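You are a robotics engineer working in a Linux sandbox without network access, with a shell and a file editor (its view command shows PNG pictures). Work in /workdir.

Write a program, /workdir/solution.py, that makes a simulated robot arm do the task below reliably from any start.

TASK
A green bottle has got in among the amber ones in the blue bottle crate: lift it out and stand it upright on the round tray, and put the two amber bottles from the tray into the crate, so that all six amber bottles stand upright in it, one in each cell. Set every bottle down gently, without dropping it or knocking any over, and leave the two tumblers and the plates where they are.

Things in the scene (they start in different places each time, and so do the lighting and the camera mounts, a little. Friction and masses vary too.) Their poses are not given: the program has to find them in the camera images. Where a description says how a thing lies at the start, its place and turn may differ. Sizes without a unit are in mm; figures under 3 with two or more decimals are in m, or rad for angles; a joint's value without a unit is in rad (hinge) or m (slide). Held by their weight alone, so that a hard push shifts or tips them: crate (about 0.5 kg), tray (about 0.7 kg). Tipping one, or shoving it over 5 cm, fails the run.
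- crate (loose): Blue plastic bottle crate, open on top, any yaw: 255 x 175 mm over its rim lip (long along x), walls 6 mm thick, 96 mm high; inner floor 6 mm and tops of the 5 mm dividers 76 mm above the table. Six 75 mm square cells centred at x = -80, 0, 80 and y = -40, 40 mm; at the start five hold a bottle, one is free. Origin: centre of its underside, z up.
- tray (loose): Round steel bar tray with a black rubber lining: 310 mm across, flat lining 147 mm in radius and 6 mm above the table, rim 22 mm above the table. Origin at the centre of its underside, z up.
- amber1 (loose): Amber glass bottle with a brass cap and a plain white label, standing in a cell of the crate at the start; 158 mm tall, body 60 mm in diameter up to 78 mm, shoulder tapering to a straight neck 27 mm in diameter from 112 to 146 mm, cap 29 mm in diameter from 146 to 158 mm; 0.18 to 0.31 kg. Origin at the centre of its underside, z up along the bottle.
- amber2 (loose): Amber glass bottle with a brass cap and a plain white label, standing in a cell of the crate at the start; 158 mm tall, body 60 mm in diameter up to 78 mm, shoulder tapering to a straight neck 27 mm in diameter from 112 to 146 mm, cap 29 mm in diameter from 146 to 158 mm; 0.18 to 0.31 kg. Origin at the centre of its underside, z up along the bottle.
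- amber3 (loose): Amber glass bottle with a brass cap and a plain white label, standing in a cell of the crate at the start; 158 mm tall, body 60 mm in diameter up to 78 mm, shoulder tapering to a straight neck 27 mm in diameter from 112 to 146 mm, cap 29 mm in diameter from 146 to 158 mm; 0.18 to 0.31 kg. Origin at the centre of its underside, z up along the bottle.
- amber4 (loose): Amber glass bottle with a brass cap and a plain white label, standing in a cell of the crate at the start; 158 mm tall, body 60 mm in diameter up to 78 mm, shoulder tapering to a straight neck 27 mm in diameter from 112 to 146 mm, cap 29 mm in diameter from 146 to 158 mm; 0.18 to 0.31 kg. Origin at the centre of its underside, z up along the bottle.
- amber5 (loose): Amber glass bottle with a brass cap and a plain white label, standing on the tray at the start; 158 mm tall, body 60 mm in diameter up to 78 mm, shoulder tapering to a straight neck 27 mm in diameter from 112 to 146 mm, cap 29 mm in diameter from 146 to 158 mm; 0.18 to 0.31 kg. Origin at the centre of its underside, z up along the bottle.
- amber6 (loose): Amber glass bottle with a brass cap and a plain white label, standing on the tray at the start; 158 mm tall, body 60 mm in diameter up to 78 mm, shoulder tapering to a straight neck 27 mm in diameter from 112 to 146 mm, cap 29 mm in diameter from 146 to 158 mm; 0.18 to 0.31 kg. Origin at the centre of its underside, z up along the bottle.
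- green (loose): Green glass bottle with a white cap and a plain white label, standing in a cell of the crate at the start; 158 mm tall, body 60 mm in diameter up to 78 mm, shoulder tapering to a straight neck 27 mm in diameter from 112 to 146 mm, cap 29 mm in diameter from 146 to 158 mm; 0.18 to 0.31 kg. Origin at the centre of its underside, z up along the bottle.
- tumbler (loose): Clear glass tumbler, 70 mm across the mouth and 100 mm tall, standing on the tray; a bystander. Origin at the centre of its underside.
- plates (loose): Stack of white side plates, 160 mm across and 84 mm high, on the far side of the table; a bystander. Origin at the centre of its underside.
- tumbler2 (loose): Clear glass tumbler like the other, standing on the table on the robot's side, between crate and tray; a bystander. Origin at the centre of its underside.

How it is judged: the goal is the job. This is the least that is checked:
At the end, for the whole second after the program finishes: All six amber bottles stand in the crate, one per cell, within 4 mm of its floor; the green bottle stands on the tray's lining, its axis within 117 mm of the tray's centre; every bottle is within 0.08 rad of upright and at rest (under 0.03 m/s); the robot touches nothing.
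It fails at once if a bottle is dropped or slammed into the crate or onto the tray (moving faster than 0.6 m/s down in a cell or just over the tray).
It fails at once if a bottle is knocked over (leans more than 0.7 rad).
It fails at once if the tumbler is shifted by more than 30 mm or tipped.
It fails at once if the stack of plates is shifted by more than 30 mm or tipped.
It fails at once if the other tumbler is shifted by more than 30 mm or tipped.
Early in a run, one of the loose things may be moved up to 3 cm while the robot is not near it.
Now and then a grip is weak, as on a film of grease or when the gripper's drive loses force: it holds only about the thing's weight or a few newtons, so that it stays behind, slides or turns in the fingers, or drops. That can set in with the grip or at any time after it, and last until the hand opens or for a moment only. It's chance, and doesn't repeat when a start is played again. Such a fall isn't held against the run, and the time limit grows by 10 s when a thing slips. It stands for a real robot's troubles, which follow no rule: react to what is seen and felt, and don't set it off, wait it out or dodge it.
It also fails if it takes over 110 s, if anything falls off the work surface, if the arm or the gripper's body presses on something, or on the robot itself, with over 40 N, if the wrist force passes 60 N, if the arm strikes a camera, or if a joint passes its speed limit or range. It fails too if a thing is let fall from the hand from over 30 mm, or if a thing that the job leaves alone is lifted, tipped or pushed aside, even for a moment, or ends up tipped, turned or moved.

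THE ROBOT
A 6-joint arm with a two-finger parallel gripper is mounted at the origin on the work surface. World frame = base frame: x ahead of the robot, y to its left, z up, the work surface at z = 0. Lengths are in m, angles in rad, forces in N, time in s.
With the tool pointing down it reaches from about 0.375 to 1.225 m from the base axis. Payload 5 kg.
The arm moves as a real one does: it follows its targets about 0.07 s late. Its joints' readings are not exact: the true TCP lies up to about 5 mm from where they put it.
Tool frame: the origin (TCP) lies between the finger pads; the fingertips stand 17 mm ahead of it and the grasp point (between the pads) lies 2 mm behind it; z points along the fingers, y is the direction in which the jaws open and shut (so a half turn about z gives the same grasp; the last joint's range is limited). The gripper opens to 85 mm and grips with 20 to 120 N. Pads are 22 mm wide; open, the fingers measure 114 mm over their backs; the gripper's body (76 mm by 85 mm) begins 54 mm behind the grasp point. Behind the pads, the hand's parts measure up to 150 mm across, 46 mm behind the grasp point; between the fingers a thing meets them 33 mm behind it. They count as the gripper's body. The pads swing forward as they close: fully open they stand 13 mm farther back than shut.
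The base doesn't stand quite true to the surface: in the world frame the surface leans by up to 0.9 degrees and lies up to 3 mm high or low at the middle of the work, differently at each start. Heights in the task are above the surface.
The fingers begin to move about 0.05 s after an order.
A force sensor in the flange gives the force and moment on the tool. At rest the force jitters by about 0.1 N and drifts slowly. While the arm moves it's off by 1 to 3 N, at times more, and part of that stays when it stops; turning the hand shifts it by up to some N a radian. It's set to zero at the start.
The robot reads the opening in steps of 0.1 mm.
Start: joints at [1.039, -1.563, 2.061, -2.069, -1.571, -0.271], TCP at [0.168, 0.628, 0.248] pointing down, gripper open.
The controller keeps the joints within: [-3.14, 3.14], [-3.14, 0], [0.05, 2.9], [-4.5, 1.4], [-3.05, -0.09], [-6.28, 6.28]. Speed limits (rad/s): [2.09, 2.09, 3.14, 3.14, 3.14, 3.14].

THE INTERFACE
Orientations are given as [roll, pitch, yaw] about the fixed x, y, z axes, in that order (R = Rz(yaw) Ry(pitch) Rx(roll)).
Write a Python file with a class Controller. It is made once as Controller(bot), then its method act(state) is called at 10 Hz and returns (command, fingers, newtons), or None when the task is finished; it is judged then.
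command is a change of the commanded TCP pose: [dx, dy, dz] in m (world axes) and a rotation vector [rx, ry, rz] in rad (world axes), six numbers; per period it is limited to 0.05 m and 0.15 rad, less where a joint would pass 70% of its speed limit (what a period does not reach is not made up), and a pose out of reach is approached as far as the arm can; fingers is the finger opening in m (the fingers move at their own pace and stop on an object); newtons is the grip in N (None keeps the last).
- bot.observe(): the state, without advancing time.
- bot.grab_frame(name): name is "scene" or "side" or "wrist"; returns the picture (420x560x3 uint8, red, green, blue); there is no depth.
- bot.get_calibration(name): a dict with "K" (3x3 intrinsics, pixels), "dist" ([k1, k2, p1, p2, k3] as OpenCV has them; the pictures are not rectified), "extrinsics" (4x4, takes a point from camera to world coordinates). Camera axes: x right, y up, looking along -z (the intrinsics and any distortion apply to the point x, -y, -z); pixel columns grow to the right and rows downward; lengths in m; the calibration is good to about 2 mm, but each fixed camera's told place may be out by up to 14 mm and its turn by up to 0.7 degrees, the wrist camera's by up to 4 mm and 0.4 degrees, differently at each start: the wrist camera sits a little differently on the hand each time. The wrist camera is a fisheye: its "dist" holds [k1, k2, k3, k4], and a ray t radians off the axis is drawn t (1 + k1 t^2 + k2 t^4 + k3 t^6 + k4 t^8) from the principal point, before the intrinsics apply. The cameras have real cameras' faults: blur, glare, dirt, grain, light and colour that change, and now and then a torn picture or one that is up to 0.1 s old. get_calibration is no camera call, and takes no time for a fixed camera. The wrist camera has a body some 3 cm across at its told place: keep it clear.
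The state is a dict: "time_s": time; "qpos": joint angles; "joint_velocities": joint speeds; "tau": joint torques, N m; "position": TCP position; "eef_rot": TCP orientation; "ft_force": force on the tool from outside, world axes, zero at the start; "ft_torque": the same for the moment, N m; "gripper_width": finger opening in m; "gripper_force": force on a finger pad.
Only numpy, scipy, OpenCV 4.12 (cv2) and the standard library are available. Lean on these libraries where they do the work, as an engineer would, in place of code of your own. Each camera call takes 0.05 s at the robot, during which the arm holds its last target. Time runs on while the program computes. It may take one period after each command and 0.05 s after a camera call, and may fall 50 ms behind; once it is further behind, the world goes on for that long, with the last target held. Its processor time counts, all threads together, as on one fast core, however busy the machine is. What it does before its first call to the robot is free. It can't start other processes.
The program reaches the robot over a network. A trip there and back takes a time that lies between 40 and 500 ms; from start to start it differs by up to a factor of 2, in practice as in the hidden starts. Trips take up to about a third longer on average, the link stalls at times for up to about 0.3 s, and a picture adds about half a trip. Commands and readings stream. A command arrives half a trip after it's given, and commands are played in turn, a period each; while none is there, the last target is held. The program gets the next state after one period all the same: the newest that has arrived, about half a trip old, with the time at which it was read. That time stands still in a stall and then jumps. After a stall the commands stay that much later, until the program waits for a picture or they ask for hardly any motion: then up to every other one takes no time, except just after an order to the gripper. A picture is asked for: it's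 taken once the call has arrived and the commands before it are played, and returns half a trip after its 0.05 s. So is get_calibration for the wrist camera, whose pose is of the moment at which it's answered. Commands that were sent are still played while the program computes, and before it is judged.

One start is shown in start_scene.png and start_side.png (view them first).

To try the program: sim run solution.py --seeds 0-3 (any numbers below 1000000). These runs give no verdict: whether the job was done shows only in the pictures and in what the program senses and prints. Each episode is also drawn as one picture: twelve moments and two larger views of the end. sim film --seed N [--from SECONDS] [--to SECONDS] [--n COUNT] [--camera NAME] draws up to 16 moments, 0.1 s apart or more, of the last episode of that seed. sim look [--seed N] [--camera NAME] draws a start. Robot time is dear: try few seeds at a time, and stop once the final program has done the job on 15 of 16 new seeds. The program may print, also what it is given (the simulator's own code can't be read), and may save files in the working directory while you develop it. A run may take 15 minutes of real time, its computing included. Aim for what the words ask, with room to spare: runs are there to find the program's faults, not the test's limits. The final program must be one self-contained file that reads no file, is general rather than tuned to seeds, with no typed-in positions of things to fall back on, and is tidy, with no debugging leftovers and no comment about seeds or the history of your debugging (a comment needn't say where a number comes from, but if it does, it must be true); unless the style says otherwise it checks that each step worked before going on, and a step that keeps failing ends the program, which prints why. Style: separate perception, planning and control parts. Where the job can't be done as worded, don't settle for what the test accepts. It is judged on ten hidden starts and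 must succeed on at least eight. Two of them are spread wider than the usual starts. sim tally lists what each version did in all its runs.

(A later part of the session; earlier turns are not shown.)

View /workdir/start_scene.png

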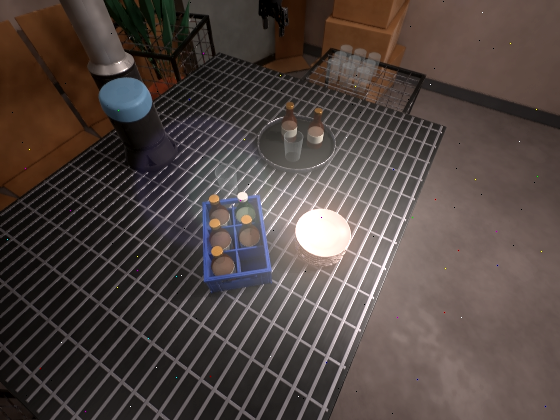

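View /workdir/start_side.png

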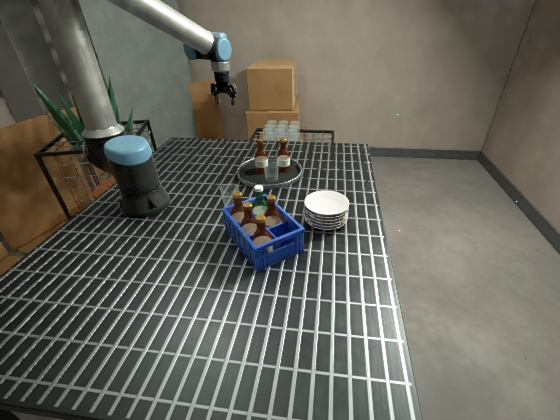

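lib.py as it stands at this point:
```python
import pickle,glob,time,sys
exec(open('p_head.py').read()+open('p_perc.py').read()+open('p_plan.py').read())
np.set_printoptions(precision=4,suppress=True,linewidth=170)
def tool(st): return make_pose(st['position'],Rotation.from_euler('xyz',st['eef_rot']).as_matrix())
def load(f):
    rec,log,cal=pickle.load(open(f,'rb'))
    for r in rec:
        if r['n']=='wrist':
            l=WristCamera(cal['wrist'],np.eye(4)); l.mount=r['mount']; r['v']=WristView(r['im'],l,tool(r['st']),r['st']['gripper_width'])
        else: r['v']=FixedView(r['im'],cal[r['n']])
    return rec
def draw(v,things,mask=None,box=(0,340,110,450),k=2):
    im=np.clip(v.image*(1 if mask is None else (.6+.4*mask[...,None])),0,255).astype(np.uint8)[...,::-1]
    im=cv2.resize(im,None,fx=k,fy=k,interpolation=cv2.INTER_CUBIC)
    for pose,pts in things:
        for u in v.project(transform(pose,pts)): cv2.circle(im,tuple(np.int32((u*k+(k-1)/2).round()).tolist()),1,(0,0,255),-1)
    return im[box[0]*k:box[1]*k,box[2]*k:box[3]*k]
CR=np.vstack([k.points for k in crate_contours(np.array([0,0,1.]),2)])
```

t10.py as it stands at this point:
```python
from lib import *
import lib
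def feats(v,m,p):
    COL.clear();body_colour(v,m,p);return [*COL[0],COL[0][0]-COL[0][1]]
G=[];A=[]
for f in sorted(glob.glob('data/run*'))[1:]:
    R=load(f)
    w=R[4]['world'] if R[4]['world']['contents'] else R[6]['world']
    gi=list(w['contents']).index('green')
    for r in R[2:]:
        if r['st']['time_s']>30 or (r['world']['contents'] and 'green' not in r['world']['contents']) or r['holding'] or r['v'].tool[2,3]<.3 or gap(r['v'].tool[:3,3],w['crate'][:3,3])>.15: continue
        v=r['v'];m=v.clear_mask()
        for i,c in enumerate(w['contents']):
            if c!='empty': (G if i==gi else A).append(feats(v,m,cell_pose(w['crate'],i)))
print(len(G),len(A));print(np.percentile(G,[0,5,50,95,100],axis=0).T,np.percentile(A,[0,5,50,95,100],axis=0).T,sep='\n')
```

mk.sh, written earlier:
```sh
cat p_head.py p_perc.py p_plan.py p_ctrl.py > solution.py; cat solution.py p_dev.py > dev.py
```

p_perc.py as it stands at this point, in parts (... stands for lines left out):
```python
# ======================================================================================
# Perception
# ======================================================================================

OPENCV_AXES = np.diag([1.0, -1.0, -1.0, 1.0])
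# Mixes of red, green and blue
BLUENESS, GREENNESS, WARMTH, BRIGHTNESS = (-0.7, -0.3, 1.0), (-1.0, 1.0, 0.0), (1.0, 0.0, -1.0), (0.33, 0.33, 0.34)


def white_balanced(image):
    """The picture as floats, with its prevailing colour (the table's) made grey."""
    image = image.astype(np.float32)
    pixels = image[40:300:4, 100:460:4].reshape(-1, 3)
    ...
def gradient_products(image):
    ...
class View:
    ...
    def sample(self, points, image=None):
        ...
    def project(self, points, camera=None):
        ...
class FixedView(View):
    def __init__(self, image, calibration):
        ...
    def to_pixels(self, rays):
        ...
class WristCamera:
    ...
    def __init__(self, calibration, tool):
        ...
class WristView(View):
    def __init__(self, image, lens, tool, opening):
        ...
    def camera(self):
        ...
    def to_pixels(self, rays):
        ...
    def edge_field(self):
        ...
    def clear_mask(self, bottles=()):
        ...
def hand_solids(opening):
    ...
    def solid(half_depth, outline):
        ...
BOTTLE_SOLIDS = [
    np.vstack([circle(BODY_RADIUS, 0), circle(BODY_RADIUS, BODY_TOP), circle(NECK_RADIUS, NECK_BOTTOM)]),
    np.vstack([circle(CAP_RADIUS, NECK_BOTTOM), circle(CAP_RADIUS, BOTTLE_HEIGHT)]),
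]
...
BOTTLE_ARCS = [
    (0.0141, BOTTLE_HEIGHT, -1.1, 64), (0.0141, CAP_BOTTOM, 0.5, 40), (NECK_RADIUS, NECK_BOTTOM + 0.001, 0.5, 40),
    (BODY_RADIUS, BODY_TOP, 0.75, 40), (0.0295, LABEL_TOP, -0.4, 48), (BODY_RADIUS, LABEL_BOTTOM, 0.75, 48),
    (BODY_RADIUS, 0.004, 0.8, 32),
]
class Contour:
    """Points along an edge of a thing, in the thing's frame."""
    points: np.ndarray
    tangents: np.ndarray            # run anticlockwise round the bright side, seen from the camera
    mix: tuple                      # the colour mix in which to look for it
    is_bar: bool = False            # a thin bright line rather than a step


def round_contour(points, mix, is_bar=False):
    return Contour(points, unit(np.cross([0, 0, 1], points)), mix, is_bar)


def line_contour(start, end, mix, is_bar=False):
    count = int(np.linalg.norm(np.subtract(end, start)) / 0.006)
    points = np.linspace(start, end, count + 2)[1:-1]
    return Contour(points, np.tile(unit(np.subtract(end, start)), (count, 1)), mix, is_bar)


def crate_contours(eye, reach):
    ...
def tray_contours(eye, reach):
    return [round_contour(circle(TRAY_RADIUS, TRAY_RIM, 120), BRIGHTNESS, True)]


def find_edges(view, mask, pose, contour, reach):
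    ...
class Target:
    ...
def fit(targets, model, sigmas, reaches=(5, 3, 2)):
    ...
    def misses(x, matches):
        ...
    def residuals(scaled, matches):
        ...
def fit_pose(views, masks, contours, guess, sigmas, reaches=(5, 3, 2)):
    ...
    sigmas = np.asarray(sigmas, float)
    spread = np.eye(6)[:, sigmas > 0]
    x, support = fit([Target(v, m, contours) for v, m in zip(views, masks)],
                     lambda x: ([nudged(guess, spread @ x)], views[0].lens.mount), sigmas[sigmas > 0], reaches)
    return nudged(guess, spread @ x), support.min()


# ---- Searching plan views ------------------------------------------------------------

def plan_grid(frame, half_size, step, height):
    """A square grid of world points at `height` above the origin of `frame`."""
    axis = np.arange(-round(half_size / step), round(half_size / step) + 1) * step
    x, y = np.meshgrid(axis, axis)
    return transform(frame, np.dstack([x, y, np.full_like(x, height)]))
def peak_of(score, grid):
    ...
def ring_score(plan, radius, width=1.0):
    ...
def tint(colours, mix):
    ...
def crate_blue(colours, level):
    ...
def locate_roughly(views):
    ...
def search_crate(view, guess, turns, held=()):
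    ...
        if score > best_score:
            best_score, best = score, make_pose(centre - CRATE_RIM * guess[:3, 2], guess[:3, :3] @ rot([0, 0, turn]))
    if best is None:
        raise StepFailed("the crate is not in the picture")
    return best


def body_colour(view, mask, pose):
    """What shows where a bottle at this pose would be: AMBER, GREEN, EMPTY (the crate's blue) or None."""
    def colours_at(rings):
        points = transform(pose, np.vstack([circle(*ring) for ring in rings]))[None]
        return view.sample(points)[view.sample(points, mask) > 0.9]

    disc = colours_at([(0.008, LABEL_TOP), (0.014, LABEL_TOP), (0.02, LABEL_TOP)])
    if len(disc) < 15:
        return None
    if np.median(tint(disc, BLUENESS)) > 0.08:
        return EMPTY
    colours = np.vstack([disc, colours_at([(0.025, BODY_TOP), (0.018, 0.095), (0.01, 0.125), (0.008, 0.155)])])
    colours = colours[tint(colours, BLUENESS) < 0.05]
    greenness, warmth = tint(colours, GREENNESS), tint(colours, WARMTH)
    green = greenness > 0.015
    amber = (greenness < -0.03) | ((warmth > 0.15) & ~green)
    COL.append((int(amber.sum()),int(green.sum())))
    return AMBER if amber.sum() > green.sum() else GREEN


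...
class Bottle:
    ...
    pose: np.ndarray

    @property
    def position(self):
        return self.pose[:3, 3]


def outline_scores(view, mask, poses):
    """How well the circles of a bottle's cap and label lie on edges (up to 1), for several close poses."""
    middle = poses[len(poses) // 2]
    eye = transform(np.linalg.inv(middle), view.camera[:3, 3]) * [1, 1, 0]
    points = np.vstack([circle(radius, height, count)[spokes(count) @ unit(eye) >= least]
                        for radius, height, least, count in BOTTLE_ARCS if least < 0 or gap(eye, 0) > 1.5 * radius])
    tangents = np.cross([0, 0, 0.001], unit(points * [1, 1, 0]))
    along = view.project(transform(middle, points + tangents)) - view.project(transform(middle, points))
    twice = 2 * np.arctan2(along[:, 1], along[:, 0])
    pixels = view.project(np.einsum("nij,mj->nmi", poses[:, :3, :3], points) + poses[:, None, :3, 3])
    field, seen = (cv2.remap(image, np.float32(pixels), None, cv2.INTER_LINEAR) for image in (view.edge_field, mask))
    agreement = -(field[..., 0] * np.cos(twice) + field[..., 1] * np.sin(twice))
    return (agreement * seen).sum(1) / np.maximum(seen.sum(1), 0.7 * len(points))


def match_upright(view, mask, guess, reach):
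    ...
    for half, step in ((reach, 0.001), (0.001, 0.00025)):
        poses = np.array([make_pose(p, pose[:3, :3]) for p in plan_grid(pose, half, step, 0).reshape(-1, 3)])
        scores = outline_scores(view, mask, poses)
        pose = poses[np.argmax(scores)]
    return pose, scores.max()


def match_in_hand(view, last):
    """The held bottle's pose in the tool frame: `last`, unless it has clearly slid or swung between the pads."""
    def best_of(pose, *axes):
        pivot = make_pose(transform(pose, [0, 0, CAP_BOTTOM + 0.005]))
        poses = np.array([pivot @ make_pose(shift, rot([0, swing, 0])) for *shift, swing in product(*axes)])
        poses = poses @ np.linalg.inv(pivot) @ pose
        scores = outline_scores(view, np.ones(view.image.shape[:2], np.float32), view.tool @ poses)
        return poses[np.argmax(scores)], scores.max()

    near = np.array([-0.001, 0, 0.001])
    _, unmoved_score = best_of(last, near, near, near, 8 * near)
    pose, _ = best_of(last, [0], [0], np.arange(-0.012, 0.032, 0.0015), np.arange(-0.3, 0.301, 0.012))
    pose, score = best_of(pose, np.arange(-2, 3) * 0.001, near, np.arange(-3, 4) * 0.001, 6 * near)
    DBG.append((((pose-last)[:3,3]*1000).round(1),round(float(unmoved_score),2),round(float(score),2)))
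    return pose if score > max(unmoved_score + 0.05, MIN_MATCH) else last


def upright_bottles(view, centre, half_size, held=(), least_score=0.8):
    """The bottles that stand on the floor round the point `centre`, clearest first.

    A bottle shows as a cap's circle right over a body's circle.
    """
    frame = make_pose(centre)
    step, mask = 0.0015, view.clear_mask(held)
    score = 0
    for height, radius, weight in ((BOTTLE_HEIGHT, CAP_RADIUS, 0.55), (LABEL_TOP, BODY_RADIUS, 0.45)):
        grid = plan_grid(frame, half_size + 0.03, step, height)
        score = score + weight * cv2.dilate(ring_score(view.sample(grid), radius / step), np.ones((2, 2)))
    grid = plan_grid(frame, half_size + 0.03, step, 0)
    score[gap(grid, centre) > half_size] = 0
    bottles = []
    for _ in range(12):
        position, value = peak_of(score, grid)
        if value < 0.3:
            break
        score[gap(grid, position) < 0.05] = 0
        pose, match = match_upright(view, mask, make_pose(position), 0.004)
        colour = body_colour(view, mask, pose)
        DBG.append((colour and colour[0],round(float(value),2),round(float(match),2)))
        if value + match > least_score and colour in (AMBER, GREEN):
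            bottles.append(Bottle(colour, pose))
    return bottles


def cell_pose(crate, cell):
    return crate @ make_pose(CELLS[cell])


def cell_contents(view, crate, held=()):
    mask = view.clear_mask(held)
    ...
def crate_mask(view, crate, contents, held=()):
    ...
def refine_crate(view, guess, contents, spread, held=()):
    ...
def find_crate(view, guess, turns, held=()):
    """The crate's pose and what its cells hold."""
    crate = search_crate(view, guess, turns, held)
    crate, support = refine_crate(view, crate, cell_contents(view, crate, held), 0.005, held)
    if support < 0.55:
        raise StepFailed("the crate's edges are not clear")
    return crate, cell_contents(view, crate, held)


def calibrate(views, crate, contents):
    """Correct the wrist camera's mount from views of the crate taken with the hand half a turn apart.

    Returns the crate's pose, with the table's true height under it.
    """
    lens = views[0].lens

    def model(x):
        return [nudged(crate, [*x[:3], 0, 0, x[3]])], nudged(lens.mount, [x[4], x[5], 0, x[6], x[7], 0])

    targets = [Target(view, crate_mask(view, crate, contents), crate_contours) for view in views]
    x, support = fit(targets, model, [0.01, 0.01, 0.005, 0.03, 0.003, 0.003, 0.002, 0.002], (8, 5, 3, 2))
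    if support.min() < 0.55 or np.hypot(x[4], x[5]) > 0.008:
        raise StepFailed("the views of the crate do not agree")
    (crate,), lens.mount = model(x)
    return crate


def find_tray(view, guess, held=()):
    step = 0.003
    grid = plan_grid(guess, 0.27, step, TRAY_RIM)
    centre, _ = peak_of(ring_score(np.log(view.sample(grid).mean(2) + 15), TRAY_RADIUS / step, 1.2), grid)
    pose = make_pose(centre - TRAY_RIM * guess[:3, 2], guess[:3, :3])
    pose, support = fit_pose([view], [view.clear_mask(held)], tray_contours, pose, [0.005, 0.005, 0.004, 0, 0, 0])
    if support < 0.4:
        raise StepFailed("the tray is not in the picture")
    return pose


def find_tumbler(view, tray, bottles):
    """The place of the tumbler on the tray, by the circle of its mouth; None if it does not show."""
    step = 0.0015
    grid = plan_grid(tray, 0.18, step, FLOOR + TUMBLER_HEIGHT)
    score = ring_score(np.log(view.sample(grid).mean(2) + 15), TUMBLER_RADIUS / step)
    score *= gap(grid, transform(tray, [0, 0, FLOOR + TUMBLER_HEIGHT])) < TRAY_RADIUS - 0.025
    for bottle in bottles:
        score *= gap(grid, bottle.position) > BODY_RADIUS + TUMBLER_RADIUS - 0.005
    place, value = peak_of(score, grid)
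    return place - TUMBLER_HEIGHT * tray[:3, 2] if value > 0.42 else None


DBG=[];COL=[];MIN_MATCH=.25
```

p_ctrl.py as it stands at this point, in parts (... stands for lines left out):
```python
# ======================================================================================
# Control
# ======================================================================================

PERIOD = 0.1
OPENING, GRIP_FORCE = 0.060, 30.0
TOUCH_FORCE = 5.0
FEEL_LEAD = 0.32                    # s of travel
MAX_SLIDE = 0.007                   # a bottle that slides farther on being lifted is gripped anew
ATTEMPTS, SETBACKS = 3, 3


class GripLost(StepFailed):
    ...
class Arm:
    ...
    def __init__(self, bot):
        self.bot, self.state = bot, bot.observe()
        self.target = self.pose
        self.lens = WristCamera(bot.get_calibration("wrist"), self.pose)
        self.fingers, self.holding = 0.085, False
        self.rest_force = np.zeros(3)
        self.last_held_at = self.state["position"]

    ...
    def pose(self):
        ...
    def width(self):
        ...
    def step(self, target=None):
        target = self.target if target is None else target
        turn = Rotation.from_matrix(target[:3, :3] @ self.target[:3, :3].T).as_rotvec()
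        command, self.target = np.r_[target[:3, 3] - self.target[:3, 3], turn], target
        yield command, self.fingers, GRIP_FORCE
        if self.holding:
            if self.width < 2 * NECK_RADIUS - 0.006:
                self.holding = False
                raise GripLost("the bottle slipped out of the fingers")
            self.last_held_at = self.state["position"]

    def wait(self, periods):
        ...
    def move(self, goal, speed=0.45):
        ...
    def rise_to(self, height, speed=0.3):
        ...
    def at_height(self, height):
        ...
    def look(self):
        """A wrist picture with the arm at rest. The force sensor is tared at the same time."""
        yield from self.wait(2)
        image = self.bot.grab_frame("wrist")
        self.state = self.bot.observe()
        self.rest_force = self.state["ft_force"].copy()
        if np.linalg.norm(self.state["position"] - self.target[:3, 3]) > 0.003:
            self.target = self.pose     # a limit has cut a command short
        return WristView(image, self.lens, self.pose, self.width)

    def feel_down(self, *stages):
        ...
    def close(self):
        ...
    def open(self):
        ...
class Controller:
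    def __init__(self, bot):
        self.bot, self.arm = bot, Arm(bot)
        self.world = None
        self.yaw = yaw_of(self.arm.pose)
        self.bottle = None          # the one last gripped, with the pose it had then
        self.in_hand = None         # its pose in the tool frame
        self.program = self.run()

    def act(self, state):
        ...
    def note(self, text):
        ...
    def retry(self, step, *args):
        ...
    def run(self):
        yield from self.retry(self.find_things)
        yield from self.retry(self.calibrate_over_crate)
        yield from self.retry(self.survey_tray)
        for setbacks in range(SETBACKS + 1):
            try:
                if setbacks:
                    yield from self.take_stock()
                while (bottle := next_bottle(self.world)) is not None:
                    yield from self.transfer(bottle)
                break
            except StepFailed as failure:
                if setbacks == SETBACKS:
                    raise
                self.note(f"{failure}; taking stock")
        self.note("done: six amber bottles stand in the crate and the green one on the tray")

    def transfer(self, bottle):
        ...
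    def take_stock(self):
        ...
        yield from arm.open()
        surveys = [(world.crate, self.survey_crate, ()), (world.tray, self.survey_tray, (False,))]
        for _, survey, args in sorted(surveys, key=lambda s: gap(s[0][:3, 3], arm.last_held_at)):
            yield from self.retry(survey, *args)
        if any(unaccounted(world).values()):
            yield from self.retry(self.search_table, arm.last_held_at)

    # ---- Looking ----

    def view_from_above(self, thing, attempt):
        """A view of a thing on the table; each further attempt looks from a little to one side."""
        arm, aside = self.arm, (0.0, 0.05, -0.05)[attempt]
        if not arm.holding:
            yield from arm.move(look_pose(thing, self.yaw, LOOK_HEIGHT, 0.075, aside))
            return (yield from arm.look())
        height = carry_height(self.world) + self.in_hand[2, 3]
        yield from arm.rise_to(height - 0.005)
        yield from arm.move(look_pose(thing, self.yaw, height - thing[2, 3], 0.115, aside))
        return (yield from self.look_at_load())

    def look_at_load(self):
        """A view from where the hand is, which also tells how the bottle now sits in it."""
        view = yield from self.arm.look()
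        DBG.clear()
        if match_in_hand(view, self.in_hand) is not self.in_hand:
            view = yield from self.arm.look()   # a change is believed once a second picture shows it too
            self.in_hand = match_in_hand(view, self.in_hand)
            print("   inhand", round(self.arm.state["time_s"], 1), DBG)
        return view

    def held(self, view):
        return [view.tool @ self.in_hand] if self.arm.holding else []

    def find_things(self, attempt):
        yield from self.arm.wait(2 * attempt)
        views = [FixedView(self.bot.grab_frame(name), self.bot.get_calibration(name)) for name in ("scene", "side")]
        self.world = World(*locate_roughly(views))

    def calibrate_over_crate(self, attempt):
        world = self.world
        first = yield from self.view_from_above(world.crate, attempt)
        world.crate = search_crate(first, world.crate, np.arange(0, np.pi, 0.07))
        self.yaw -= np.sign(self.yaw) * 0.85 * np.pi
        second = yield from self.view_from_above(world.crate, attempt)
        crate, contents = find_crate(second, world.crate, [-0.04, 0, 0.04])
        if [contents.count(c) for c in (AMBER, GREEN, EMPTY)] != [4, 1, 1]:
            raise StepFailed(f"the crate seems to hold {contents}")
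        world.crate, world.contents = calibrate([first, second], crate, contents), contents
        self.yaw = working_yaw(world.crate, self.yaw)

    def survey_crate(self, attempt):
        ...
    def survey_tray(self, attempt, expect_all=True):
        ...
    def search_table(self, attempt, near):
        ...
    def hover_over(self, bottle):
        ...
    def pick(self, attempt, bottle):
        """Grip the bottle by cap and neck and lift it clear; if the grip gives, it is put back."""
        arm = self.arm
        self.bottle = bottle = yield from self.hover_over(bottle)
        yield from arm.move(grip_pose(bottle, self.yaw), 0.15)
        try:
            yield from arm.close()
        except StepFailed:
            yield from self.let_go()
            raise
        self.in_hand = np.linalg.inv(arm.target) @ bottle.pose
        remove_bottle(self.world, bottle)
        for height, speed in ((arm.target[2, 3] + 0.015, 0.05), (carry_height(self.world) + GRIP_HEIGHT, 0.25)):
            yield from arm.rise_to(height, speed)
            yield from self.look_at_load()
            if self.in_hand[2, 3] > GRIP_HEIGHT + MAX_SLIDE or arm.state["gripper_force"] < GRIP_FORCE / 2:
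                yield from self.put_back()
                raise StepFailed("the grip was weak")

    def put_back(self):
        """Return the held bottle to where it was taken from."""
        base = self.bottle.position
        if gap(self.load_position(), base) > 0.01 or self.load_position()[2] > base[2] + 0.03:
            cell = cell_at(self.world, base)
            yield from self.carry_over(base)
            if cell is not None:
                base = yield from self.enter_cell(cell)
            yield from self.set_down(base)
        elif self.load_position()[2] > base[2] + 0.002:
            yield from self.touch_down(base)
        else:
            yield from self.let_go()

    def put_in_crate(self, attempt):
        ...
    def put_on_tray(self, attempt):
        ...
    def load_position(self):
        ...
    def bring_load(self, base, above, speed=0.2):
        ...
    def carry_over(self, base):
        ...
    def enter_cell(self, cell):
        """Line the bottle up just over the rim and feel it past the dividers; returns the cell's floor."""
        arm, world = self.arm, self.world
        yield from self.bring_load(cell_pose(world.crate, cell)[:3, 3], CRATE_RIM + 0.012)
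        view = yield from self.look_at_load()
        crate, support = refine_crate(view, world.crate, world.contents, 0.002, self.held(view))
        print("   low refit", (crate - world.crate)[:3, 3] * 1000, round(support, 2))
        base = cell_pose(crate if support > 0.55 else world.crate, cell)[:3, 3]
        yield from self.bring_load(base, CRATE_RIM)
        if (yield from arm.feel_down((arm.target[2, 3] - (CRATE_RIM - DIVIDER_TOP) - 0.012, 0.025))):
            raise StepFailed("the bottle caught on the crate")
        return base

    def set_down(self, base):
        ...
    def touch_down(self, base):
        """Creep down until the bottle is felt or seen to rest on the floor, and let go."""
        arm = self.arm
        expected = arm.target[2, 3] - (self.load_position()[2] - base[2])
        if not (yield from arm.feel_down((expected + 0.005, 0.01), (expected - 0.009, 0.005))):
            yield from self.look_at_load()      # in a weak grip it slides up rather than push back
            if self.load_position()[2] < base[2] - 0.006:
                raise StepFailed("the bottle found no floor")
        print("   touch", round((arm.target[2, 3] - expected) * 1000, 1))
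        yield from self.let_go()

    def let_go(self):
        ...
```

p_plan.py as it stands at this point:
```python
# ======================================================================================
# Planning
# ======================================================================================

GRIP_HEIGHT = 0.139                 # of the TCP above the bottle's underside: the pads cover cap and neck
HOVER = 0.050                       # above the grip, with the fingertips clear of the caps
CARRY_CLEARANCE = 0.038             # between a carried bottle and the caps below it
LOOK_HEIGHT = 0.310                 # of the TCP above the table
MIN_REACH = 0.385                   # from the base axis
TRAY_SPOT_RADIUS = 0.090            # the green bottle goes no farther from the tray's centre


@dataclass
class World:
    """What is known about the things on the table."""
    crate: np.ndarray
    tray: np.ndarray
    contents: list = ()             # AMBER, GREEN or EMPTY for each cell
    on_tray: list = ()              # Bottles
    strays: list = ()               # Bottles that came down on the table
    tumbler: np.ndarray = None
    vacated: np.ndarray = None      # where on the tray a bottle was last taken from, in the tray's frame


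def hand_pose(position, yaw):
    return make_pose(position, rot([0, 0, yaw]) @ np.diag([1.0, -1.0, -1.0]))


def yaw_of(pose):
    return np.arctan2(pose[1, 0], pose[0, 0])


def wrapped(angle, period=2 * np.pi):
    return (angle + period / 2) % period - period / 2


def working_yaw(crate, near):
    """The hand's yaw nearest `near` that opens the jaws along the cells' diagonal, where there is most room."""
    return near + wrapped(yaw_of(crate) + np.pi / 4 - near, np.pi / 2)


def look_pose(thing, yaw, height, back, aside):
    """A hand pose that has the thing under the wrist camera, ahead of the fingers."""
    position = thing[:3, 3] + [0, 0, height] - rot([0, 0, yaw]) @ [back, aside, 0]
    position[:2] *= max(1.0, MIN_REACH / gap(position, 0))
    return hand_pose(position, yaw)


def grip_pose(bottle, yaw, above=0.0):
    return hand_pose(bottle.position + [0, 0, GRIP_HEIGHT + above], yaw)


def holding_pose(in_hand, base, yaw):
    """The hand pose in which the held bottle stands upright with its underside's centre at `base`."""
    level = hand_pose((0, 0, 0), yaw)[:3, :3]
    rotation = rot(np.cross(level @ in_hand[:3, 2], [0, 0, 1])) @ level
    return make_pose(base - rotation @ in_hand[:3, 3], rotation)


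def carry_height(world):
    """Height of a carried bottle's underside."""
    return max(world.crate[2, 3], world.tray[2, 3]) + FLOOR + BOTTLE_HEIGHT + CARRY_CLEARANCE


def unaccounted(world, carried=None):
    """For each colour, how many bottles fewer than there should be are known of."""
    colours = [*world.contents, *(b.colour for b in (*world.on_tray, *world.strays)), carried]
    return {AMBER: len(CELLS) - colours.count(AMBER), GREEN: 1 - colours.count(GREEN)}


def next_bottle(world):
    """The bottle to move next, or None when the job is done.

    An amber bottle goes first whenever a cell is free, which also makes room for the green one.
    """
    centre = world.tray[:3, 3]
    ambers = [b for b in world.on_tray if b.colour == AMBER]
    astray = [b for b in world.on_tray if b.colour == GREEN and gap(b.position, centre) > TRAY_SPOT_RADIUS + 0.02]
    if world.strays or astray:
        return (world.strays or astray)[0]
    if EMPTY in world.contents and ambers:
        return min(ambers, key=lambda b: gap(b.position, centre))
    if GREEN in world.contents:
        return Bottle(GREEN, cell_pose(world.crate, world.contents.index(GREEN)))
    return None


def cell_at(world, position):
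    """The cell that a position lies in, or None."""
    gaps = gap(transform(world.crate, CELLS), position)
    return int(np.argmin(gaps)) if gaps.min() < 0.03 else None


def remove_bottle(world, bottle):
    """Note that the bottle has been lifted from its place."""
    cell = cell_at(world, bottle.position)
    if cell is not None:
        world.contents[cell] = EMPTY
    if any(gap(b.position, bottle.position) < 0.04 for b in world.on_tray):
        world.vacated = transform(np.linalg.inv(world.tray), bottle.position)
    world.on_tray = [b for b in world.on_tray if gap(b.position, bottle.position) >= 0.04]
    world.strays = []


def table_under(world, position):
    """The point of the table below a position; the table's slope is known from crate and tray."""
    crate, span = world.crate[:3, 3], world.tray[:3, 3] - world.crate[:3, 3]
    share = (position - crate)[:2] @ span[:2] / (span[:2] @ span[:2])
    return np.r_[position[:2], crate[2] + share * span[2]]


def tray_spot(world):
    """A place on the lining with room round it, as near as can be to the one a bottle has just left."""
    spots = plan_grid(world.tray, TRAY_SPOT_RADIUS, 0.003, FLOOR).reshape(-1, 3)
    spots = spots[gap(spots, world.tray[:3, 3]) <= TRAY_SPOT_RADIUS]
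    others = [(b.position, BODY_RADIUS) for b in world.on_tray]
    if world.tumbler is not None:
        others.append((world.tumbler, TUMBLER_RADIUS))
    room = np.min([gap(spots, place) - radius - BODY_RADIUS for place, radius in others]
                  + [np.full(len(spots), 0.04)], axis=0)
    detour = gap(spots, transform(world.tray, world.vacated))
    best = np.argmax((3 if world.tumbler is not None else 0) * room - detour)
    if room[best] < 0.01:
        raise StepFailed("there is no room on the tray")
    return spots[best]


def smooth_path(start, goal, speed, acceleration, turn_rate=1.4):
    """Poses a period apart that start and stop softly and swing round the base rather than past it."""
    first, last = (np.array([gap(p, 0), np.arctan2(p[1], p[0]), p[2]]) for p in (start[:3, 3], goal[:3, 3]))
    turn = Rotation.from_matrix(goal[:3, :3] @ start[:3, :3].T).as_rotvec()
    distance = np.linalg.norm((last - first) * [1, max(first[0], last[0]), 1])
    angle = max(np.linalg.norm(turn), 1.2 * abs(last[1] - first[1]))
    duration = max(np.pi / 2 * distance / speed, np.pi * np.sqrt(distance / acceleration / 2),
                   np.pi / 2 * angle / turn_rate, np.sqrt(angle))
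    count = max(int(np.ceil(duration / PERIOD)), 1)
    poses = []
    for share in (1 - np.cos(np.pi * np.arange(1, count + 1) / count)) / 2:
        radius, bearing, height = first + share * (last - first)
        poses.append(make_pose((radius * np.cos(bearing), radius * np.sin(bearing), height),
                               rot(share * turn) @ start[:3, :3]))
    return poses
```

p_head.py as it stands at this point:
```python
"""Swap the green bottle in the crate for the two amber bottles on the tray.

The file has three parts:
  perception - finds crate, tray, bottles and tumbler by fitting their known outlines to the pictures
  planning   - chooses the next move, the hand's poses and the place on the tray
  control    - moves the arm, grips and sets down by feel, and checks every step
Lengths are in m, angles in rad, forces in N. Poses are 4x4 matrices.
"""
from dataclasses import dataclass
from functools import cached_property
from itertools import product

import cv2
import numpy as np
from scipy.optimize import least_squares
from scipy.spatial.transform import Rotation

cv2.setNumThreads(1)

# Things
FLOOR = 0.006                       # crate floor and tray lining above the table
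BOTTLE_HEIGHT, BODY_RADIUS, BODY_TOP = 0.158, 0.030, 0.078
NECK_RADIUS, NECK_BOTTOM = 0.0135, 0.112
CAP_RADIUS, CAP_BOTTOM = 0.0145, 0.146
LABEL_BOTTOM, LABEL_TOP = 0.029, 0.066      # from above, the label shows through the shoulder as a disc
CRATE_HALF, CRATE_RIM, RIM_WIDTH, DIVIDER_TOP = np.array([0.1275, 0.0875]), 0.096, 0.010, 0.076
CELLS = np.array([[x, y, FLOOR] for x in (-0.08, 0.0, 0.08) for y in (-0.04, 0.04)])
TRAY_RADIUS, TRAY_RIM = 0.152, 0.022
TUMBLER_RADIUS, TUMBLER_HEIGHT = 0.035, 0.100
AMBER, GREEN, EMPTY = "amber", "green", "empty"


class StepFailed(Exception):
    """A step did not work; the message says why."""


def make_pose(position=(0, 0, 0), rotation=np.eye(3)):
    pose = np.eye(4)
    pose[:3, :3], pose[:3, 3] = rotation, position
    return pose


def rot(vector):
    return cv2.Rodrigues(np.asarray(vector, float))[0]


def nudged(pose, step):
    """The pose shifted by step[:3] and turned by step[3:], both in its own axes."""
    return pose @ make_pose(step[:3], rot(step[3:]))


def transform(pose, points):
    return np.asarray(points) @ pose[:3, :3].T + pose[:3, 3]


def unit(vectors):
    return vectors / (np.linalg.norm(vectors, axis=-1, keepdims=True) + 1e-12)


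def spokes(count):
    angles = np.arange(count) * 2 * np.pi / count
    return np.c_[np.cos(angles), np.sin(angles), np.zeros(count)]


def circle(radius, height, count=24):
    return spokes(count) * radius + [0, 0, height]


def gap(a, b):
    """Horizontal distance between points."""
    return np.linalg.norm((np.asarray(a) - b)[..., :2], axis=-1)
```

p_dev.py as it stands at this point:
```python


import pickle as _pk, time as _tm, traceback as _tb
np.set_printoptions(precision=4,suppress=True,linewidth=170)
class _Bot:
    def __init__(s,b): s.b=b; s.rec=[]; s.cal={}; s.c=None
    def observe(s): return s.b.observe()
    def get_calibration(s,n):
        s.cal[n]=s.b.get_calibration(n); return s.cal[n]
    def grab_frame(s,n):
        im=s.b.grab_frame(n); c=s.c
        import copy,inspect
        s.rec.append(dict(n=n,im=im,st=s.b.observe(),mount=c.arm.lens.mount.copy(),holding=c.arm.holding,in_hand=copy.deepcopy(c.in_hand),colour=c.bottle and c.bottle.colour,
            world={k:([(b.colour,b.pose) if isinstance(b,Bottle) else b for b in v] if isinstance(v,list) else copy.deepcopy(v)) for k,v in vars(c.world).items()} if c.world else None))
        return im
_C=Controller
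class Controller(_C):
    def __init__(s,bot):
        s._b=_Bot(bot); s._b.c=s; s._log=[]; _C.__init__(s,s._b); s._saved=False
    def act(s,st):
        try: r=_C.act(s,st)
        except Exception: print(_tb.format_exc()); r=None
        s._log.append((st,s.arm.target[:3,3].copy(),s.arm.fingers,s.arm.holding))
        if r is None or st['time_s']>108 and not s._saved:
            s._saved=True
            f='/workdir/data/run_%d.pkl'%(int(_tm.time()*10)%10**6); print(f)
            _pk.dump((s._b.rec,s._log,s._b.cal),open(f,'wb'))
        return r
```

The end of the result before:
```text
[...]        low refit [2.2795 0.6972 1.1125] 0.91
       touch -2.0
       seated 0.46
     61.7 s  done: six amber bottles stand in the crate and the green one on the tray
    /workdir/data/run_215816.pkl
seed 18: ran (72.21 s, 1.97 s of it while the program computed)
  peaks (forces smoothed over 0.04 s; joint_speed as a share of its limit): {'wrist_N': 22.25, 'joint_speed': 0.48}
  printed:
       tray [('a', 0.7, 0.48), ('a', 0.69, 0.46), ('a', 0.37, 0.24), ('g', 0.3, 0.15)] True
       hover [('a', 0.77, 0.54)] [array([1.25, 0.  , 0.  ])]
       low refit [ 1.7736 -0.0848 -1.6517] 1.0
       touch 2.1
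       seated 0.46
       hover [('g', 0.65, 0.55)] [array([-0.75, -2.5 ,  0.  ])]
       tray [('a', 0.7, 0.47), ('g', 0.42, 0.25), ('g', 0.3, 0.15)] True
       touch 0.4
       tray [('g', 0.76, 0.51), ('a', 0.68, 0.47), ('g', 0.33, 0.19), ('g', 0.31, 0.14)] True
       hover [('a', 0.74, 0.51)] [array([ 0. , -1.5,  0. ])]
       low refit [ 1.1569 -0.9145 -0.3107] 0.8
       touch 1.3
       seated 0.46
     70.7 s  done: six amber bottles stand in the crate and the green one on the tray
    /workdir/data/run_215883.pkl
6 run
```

```bash
cd /workdir; cat > t11.py <<'E'
from lib import *
R=load('data/run_215263.pkl');o=[]
for r in R[4:7]:
    v=r['v'];t=find_tray(v,r['world']['tray']);COL.clear();B=upright_bottles(v,t[:3,3]+[0,0,FLOOR],.127);print(COL)
    for b in B:
        for P in ([0,0,.158],[0.02,0,.066],[-0.02,0,.066]):
            u=v.project(transform(b.pose,[P]))[0].round().astype(int);print(b.colour,r['im'][u[1],u[0]],v.image[u[1],u[0]].round(),end=' | ')
        print()
    o.append(cv2.resize(r['im'][70:170,190:400,::-1],None,fx=3,fy=3))
cv2.imwrite('m.png',np.hstack(o))
E
python3 t11.py
```

View /workdir/m.png

```text
[(0, 0), (12, 0), (6, 1), (0, 30)]
green [255 255 236] [253. 253. 234.] | green [255 252 248] [253. 253. 246.] | green [255 252 249] [253. 253. 247.] | 
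amber [255 255 227] [253. 253. 226.] | amber [255 255 226] [253. 253. 225.] | amber [255 254 253] [253. 253. 251.] | 
[(0, 0), (9, 0), (14, 0), (0, 2)]
green [255 255 237] [253. 253. 235.] | green [254 251 245] [253. 253. 243.] | green [255 252 249] [253. 253. 247.] | 
amber [255 255 228] [253. 253. 227.] | amber [160 142 118] [180. 167. 142.] | amber [255 254 253] [253. 253. 251.] | 
[(3, 0), (23, 0)]
amber [255 255 219] [253. 253. 218.] | amber [255 255 216] [253. 253. 215.] | amber [255 253 249] [253. 253. 248.] | 
amber [255 255 223] [253. 253. 222.] | amber [254 248 241] [253. 251. 240.] | amber [255 250 245] [253. 253. 243.] |
```

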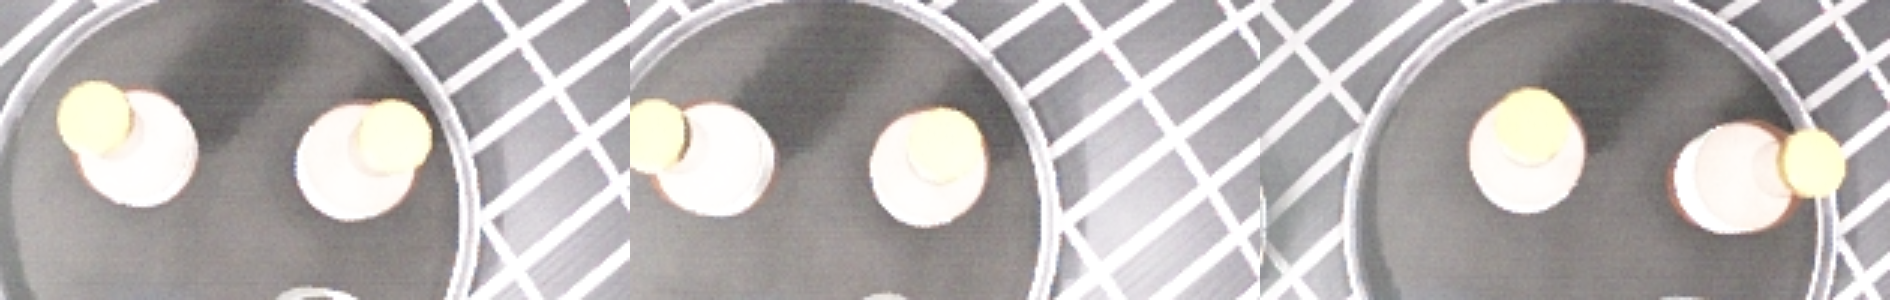

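```bash
cd /workdir; python3 - <<'E'
import re
s=open('p_perc.py').read()
s=re.sub(r"\n *(else: )?(DBG|COL)\.append.*","",s).replace("DBG=[];COL=[];MIN_MATCH=.25\n","")
s=s.replace("BLUENESS, GREENNESS, WARMTH, BRIGHTNESS = (-0.7, -0.3, 1.0), (-1.0, 1.0, 0.0), (1.0, 0.0, -1.0), (0.33, 0.33, 0.34)",
"BLUENESS, GREENNESS, BRIGHTNESS = (-0.7, -0.3, 1.0), (-1.0, 0.75, 0.25), (0.33, 0.33, 0.34)\nMIN_MATCH = 0.25                    # outline score below which a bottle is not taken to be there\nMIN_SUPPORT = 0.55                  # share of the crate's outline that must lie on edges")
s=s.replace("support < 0.55","support < MIN_SUPPORT").replace("support.min() < 0.55","support.min() < MIN_SUPPORT")
a=s.index("def body_colour");b=s.index("def outline_scores")
s=s[:a]+'''# ---- Bottles -------------------------------------------------------------------------

LABEL_DISC = np.vstack([circle(radius, LABEL_TOP) for radius in (0.008, 0.014, 0.020)])
SHOULDER_TO_CAP = np.vstack([circle(0.025, BODY_TOP), circle(0.018, 0.095), circle(0.01, 0.125), circle(0.008, 0.155)])


def colours_at(view, mask, pose, points):
    points = transform(pose, points)[None]
    return view.sample(points)[view.sample(points, mask) > 0.9]


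def greenness(view, pose):
    """From -1 (amber) to 1 (green). Light changes it much, so compare it only within one picture."""
    colours = colours_at(view, view.clear_mask(), pose, np.vstack([LABEL_DISC, SHOULDER_TO_CAP]))
    colours = colours[tint(colours, BLUENESS) < 0.05]
    return np.sum(np.clip(tint(colours, GREENNESS) / 0.08, -1, 1)) / max(len(colours), 1)


'''+s[b:]
a=s.index("def match_in_hand");b=s.index("def upright_bottles")
s=s[:a]+'''def best_in_hand(view, pose, ahead=(0,), sideways=(0,), slide=(0,), swing=(0,)):
    """Of the held bottle's poses that these changes give, the one that matches best, and its score."""
    pivot = make_pose(transform(pose, [0, 0, (CAP_BOTTOM + BOTTLE_HEIGHT) / 2]))
    changes = [make_pose(shift, rot([0, angle, 0])) for *shift, angle in product(ahead, sideways, slide, swing)]
    poses = pivot @ np.array(changes) @ np.linalg.inv(pivot) @ pose
    scores = outline_scores(view, np.ones(view.image.shape[:2], np.float32), view.tool @ poses)
    return poses[np.argmax(scores)], scores.max()


def centred_in_hand(view, pose):
    """The held bottle's pose in the tool frame, shifted along the jaws' line to where the camera sees it."""
    seen, score = best_in_hand(view, pose, sideways=np.arange(-10, 11) * 0.0005)
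    return seen if score > MIN_MATCH else pose


def slipped_in_hand(view, last, rise):
    """The held bottle's new pose if it has clearly slid (up by at most `rise`) or swung; else None."""
    near = np.array([-0.001, 0, 0.001])
    _, unmoved_score = best_in_hand(view, last, 2 * near, near, near, 8 * near)
    pose, _ = best_in_hand(view, last, slide=np.arange(-rise, 0.032, 0.0015), swing=np.arange(-25, 26) * 0.012)
    pose, score = best_in_hand(view, pose, near, near, near, 6 * near)
    return pose if score > max(unmoved_score + 0.05, MIN_MATCH) else None


'''+s[b:]
s=s.replace('"""The bottles that stand on the floor round the point `centre`, clearest first.','"""Poses of the bottles that stand on the floor round the point `centre`, clearest first.')
s=s.replace('''        colour = body_colour(view, mask, pose)
        if value + match > least_score and colour in (AMBER, GREEN):
            bottles.append(Bottle(colour, pose))''','''        if value + match > least_score:
            bottles.append(pose)''')
a=s.index("def cell_pose");b=s.index("def calibrate")
s=s[:a]+'''# ---- Crate and tray ------------------------------------------------------------------

def cell_pose(crate, cell):
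    return crate @ make_pose(CELLS[cell])


def filled_cells(view, crate, held=()):
    """The cells in which the crate's blue floor does not show."""
    mask = view.clear_mask(held)
    discs = [colours_at(view, mask, cell_pose(crate, cell), LABEL_DISC) for cell in range(len(CELLS))]
    return [cell for cell, disc in enumerate(discs) if len(disc) < 15 or np.median(tint(disc, BLUENESS)) < 0.08]


def crate_mask(view, crate, held=()):
    return view.clear_mask([cell_pose(crate, cell) for cell in filled_cells(view, crate, held)] + list(held))


def refine_crate(view, guess, spread, held=()):
    """The crate's pose from its edges, within about `spread` of the guess, and the fit's support."""
    return fit_pose(view, crate_mask(view, guess, held), crate_contours, guess,
                    [spread, spread, spread / 2, 0, 0, 5 * spread], (7, 4, 3, 2) if spread > 0.002 else (3, 2))


def find_crate(view, guess, turns, held=()):
    crate, support = refine_crate(view, search_crate(view, guess, turns, held), 0.005, held)
    if support < MIN_SUPPORT:
        raise StepFailed("the crate's edges are not clear")
    return crate


def first_contents(view, crate):
    """What each cell holds at the start, when one is free and one of the five bottles is green."""
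    filled = filled_cells(view, crate)
    if len(filled) != len(CELLS) - 1:
        raise StepFailed(f"{len(filled)} cells of the crate seem to be filled")
    (second, _), (first, green) = sorted((greenness(view, cell_pose(crate, cell)), cell) for cell in filled)[-2:]
    if first - second < 0.1:
        raise StepFailed("the green bottle cannot be told from the amber ones")
    return [GREEN if cell == green else AMBER if cell in filled else EMPTY for cell in range(len(CELLS))]


'''+s[b:]
s=s.replace("def calibrate(views, crate, contents):","def calibrate(views, crate):").replace("crate_mask(view, crate, contents), crate_contours) for","crate_mask(view, crate), crate_contours) for").replace("with the hand half a turn apart","with the hand nearly half a turn apart")
s=s.replace("return [nudged(crate, [*x[:3], 0, 0, x[3]])], nudged","return nudged(crate, [*x[:3], 0, 0, x[3]]), nudged").replace("(crate,), lens.mount","crate, lens.mount")
s=s.replace("    targets = [Target(view, crate_mask(view, crate), crate_contours) for view in views]\n    x, support = fit(targets, model, [0.01, 0.01, 0.005, 0.03, 0.003, 0.003, 0.002, 0.002], (8, 5, 3, 2))\n    if support.min() <",
"    x, support = fit(views, [crate_mask(view, crate) for view in views], crate_contours, model,\n                     [0.01, 0.01, 0.005, 0.03, 0.003, 0.003, 0.002, 0.002], (8, 5, 3, 2))\n    if support <")
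s=s.replace("fit_pose([view], [view.clear_mask(held)], tray_contours, pose, [0.005, 0.005, 0.004, 0, 0, 0])","fit_pose(view, view.clear_mask(held), tray_contours, pose, [0.005, 0.005, 0.004, 0, 0, 0])")
a=s.index("@dataclass\nclass Target");b=s.index("# ---- Searching")
s=s[:a]+'''def fit(views, masks, contours, model, sigmas, reaches):
    """Fit a thing's outline to the edges in the views, searching ever closer (`reaches`, in pixels).

    model(x) gives the thing's pose and the camera's mount; x is expected within `sigmas` of zero.
    contours(eye, reach) gives the outline for a camera at `eye` in the thing's frame.
    Returns x and the support: the share of the visible outline that lies on an edge, in the view
    and the direction in which that share is least.
    """
    sigmas = np.asarray(sigmas, float)

    def misses(scaled, matches):
        pose, mount = model(scaled * sigmas)
        return [np.sum((view.project(transform(pose, points), view.tool @ mount) - pixels) * outward, axis=1)
                for view, (points, pixels, outward, _) in zip(views, matches)]

    def residuals(scaled, matches):
        return np.concatenate(misses(scaled, matches) + [0.5 * scaled])

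    scaled = np.zeros(len(sigmas))
    for reach in reaches:
        pose, mount = model(scaled * sigmas)
        matches = []
        for view, mask in zip(views, masks):
            as_seen = view.camera @ np.linalg.inv(view.tool @ mount) @ pose
            eye = transform(np.linalg.inv(as_seen), view.camera[:3, 3])
            found = [find_edges(view, mask, as_seen, contour, reach) for contour in contours(eye, reach)]
            matches.append([np.concatenate(arrays) for arrays in zip(*found)])
        if any(len(points) == 0 for points, *_ in matches):
            return scaled * sigmas, 0.0
        scaled = least_squares(residuals, scaled, args=(matches,), loss="soft_l1", f_scale=0.2 * reach,
                               ftol=1e-3, max_nfev=12).x
    ways = spokes(16)[:8, :2].T
    support = [np.sum((outward[np.abs(miss) < 1.2] @ ways) ** 2, axis=0)
               / np.maximum(np.sum((visible @ ways) ** 2, axis=0), 8)
               for miss, (_, _, outward, visible) in zip(misses(scaled, matches), matches)]
    return scaled * sigmas, np.min(support)


def fit_pose(view, mask, contours, guess, sigmas, reaches=(5, 3, 2)):
    """Fit a thing's pose in one view; a sigma of zero holds that freedom. Returns pose and support."""
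    sigmas = np.asarray(sigmas, float)
    free = np.eye(6)[:, sigmas > 0]
    x, support = fit([view], [mask], contours, lambda x: (nudged(guess, free @ x), view.lens.mount),
                     sigmas[sigmas > 0], reaches)
    return nudged(guess, free @ x), support


'''+s[b:]
s=s.replace('''def round_contour(points, mix, is_bar=False):
    return Contour(points, unit(np.cross([0, 0, 1], points)), mix, is_bar)


''','').replace('''    return [round_contour(circle(TRAY_RADIUS, TRAY_RIM, 120), BRIGHTNESS, True)]''','''    rim = circle(TRAY_RADIUS, TRAY_RIM, 120)
    return [Contour(rim, unit(np.cross([0, 0, 1], rim)), BRIGHTNESS, True)]''')
s=s.rstrip()+"\n\n\n"
open('p_perc.py','w').write(s)

s=open('p_plan.py').read()
s=s.replace("    strays: list = ()               # Bottles that came down on the table\n","")
s=s.replace("@dataclass\nclass World",'''@dataclass
class Bottle:
    colour: str
    position: np.ndarray            # of its underside's centre


@dataclass
class World''')
a=s.index("def unaccounted");b=s.index("def next_bottle")
s=s[:a]+'''def due_on_tray(world, carried=None):
    """The colours of the bottles that are neither in the crate nor in the hand, any green one last."""
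    elsewhere = [*world.contents, carried]
    return [AMBER] * (len(CELLS) - elsewhere.count(AMBER)) + [GREEN] * (1 - elsewhere.count(GREEN))


'''+s[b:]
s=s.replace('''    astray = [b for b in world.on_tray if b.colour == GREEN and gap(b.position, centre) > TRAY_SPOT_RADIUS + 0.02]
    if world.strays or astray:
        return (world.strays or astray)[0]
''','').replace('''cell_pose(world.crate, world.contents.index(GREEN)))
    return None''','''cell_pose(world.crate, world.contents.index(GREEN))[:3, 3])
    return next((b for b in world.on_tray if gap(b.position, centre) > TRAY_SPOT_RADIUS + 0.02), None)''')
s=s.replace("which also makes room for the green one.\n","which also makes room for the green one.\n    A green bottle that has ended up too near the tray's rim is moved again.\n")
s=s.replace("    world.strays = []\n","")
a=s.index("def table_under");b=s.index("def tray_spot");s=s[:a]+s[b:]
s=s.replace('''def wrapped(angle, period=2 * np.pi):
    return (angle + period / 2) % period - period / 2


''','').replace("return near + wrapped(yaw_of(crate) + np.pi / 4 - near, np.pi / 2)","return near + (yaw_of(crate) - near) % (np.pi / 2) - np.pi / 4")
s=s.replace("GRIP_HEIGHT = ","PERIOD = 0.1                        # s between commands\nGRIP_HEIGHT = ",1)
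open('p_plan.py','w').write(s)
s=open('p_perc.py').read()
s=s.replace("gap(grid, bottle.position) > BODY_RADIUS","gap(grid, bottle[:3, 3]) > BODY_RADIUS")
open('p_perc.py','w').write(s)

s=open('p_ctrl.py').read()
s=re.sub(r"\n *(print\(\"   |DBG\.).*","",s).replace("PERIOD = 0.1\n","")
s=s.replace('''        if np.linalg.norm(self.state["position"] - self.target[:3, 3]) > 0.003:
''','''        if not np.allclose(self.pose, self.target, atol=[0.005, 0.005, 0.005, 0.001]):
''')
a=s.index("        for setbacks in");b=s.index("    # ---- Looking")
s=s[:a]+'''        setbacks = 0
        while (bottle := next_bottle(self.world)) is not None:
            try:
                yield from self.transfer(bottle)
            except StepFailed as failure:
                setbacks += 1
                if setbacks > SETBACKS:
                    raise
                self.note(f"{failure}; taking stock")
                yield from self.take_stock()
        self.note("done: six amber bottles stand in the crate and the green one on the tray")

    def transfer(self, bottle):
        yield from self.retry(self.pick, bottle)
        if bottle.colour == AMBER:
            yield from self.retry(self.put_in_crate)
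            yield from self.retry(self.survey_crate)
            if len(due_on_tray(self.world)) != len(self.world.on_tray):
                raise StepFailed("the bottle is not in its cell")
        else:
            yield from self.retry(self.put_on_tray)
            yield from self.retry(self.survey_tray)
        self.note(f"{bottle.colour} bottle moved")

    def take_stock(self):
        """After a setback, free the hand and find all bottles again; one that has toppled ends the job."""
        if self.arm.holding:
            with suppress(GripLost):
                yield from self.put_back()
        yield from self.arm.rise_to(LOOK_HEIGHT)
        yield from self.arm.open()
        yield from self.retry(self.survey_crate)
        yield from self.retry(self.survey_tray)

'''+s[b:]
s=s.replace('''        self.last_held_at = self.state["position"]
''','',1).replace('''        if self.holding:
            if self.width < 2 * NECK_RADIUS - 0.006:
                self.holding = False
                raise GripLost("the bottle slipped out of the fingers")
            self.last_held_at = self.state["position"]
''','''        if self.holding and self.width < 2 * NECK_RADIUS - 0.006:
            self.holding = False
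            raise GripLost("the bottle slipped out of the fingers")
''')
a=s.index("    def look_at_load");b=s.index("    def held(")
s=s[:a]+'''    def look_at_load(self, just_gripped=False, rise=0.0):
        """A view from where the hand is, which also tells how the bottle now sits in it."""
        view = yield from self.arm.look()
        if just_gripped:
            self.in_hand = centred_in_hand(view, self.in_hand)
        if slipped_in_hand(view, self.in_hand, rise) is not None:
            view = yield from self.arm.look()       # a slip is believed once a second picture shows it too
            if (pose := slipped_in_hand(view, self.in_hand, rise)) is not None:
                self.note(f"the bottle has moved {1000 * np.linalg.norm(pose[:3, 3] - self.in_hand[:3, 3]):.0f} mm in the hand")
                self.in_hand = pose
        return view

'''+s[b:]
a=s.index("        crate, contents = find_crate(second");b=s.index("    def pick(")
s=s[:a]+'''        crate = find_crate(second, world.crate, [-0.04, 0, 0.04])
        world.contents = first_contents(second, crate)
        world.crate = calibrate([first, second], crate)
        self.yaw = working_yaw(world.crate, self.yaw)

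    def survey_crate(self, attempt):
        """Update the crate's pose and, with the hand empty, see whether the last bottle has come into it."""
        world = self.world
        view = yield from self.view_from_above(world.crate, attempt)
        world.crate = find_crate(view, world.crate, np.arange(-0.21, 0.22, 0.07), self.held(view))
        if self.arm.holding:
            return
        for cell in filled_cells(view, world.crate):
            if world.contents[cell] == EMPTY:
                _, score = match_upright(view, view.clear_mask(), cell_pose(world.crate, cell), 0.008)
                if score < MIN_MATCH or self.bottle is None:
                    raise StepFailed("a cell is covered by something other than a bottle standing in it")
                world.contents[cell] = self.bottle.colour

    def survey_tray(self, attempt):
        world = self.world
        view = yield from self.view_from_above(world.tray, attempt)
        held = self.held(view)
        world.tray = find_tray(view, world.tray, held)
        poses = upright_bottles(view, transform(world.tray, [0, 0, FLOOR]), TRAY_RADIUS - 0.025, held)
        colours = due_on_tray(world, self.bottle.colour if held else None)
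        if len(poses) != len(colours):
            raise StepFailed(f"{len(poses)} bottle(s) stand on the tray where there should be {len(colours)}")
        poses.sort(key=lambda pose: greenness(view, pose))
        world.on_tray = [Bottle(colour, pose[:3, 3]) for colour, pose in zip(colours, poses)]
        world.tumbler = find_tumbler(view, world.tray, poses)

    # ---- Handling ----

    def hover_over(self, bottle):
        """Bring the open hand over the bottle; returns the bottle as seen from there."""
        arm = self.arm
        arm.fingers = OPENING
        for _ in range(ATTEMPTS):
            yield from arm.move(grip_pose(bottle, self.yaw, HOVER))
            view = yield from arm.look()
            if poses := upright_bottles(view, bottle.position, 0.038, least_score=0.55):
                expected, bottle = bottle.position, Bottle(bottle.colour, poses[0][:3, 3])
                if gap(bottle.position, expected) < 0.005:
                    return bottle
        raise StepFailed(f"the {bottle.colour} bottle is not where it was seen")

'''+s[b:]
a=s.index("        self.in_hand = np.linalg.inv(arm.target) @ bottle.pose");b=s.index("    def put_back")
s=s[:a]+'''        self.in_hand = np.linalg.inv(arm.target) @ make_pose(bottle.position)
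        remove_bottle(self.world, bottle)
        yield from arm.rise_to(arm.target[2, 3] + 0.015, 0.05)
        yield from self.check_grip(just_gripped=True)
        yield from arm.rise_to(carry_height(self.world) + GRIP_HEIGHT, 0.25)
        yield from self.check_grip()

    def check_grip(self, just_gripped=False):
        yield from self.look_at_load(just_gripped)
        if self.in_hand[2, 3] > GRIP_HEIGHT + MAX_SLIDE or self.arm.state["gripper_force"] < GRIP_FORCE / 2:
            yield from self.put_back()
            raise StepFailed("the grip was weak")

'''+s[b:]
s=s.replace("refine_crate(view, world.crate, world.contents, 0.002,","refine_crate(view, world.crate, 0.002,").replace("support > 0.55","support > MIN_SUPPORT")
s=s.replace("yield from self.look_at_load()      # in a weak","yield from self.look_at_load(rise=0.012)    # in a weak")
s=s.replace("# the one last gripped, with the pose it had then","# the one last gripped, with the place it had then")
open('p_ctrl.py','w').write(s)
s=open('p_head.py').read()
s=s.replace("from dataclasses","from contextlib import suppress\nfrom dataclasses")
open('p_head.py','w').write(s)
E
sed -i 's/(b.colour,b.pose)/(b.colour,b.position)/' p_dev.py; sh mk.sh
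cat > t10.py <<'E'
from lib import *
M=[];S=[];T=[]
for f in sorted(glob.glob('data/run*'))[1:]:
    R=load(f)
    for r in R[2:]:
        w=r['world'];v=r['v'];held=[v.tool@r['in_hand']] if r['holding'] else []
        if v.tool[2,3]<.3: continue
        if gap(v.tool[:3,3],w['crate'][:3,3])<.14:
            try: c=find_crate(v,w['crate'],np.arange(0,np.pi,.07) if not w['contents'] else np.arange(-.21,.22,.07),held)
            except StepFailed as e: print(f,r['st']['time_s'],e,bool(held)); continue
            fc=filled_cells(v,c,held)
            if not w['contents']:
                g=sorted(greenness(v,cell_pose(c,i)) for i in fc); M.append(g[-1]-g[-2]); assert len(fc)==5
        elif gap(v.tool[:3,3],w['tray'][:3,3])<.14 and not held and w['contents'] and 'green' not in w['contents']:
            P=upright_bottles(v,find_tray(v,w['tray'])[:3,3]+[0,0,FLOOR],.127); g=sorted(greenness(v,p) for p in P); T.append(g[-1]-g[0] if len(g)==2 else -len(g))
print(np.sort(M).round(2),np.sort(T).round(2))
R=pickle.load(open('held.pkl','rb'))
print([None if (p:=slipped_in_hand(r['v'],centred_in_hand(r['v'],r['in_hand']),0)) is None else ((p-r['in_hand'])[:3,3]*1000).round(1) for r in R])
E
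python3 t10.py
```

```text
Traceback (most recent call last):
  File "/workdir/t10.py", line 15, in <module>
    P=upright_bottles(v,find_tray(v,w['tray'])[:3,3]+[0,0,FLOOR],.127); g=sorted(greenness(v,p) for p in P); T.append(g[-1]-g[0] if len(g)==2 else -len(g))
                        ~~~~~~~~~^^^^^^^^^^^^^
  File "<string>", line 536, in find_tray
lib.StepFailed: the tray is not in the picture
```

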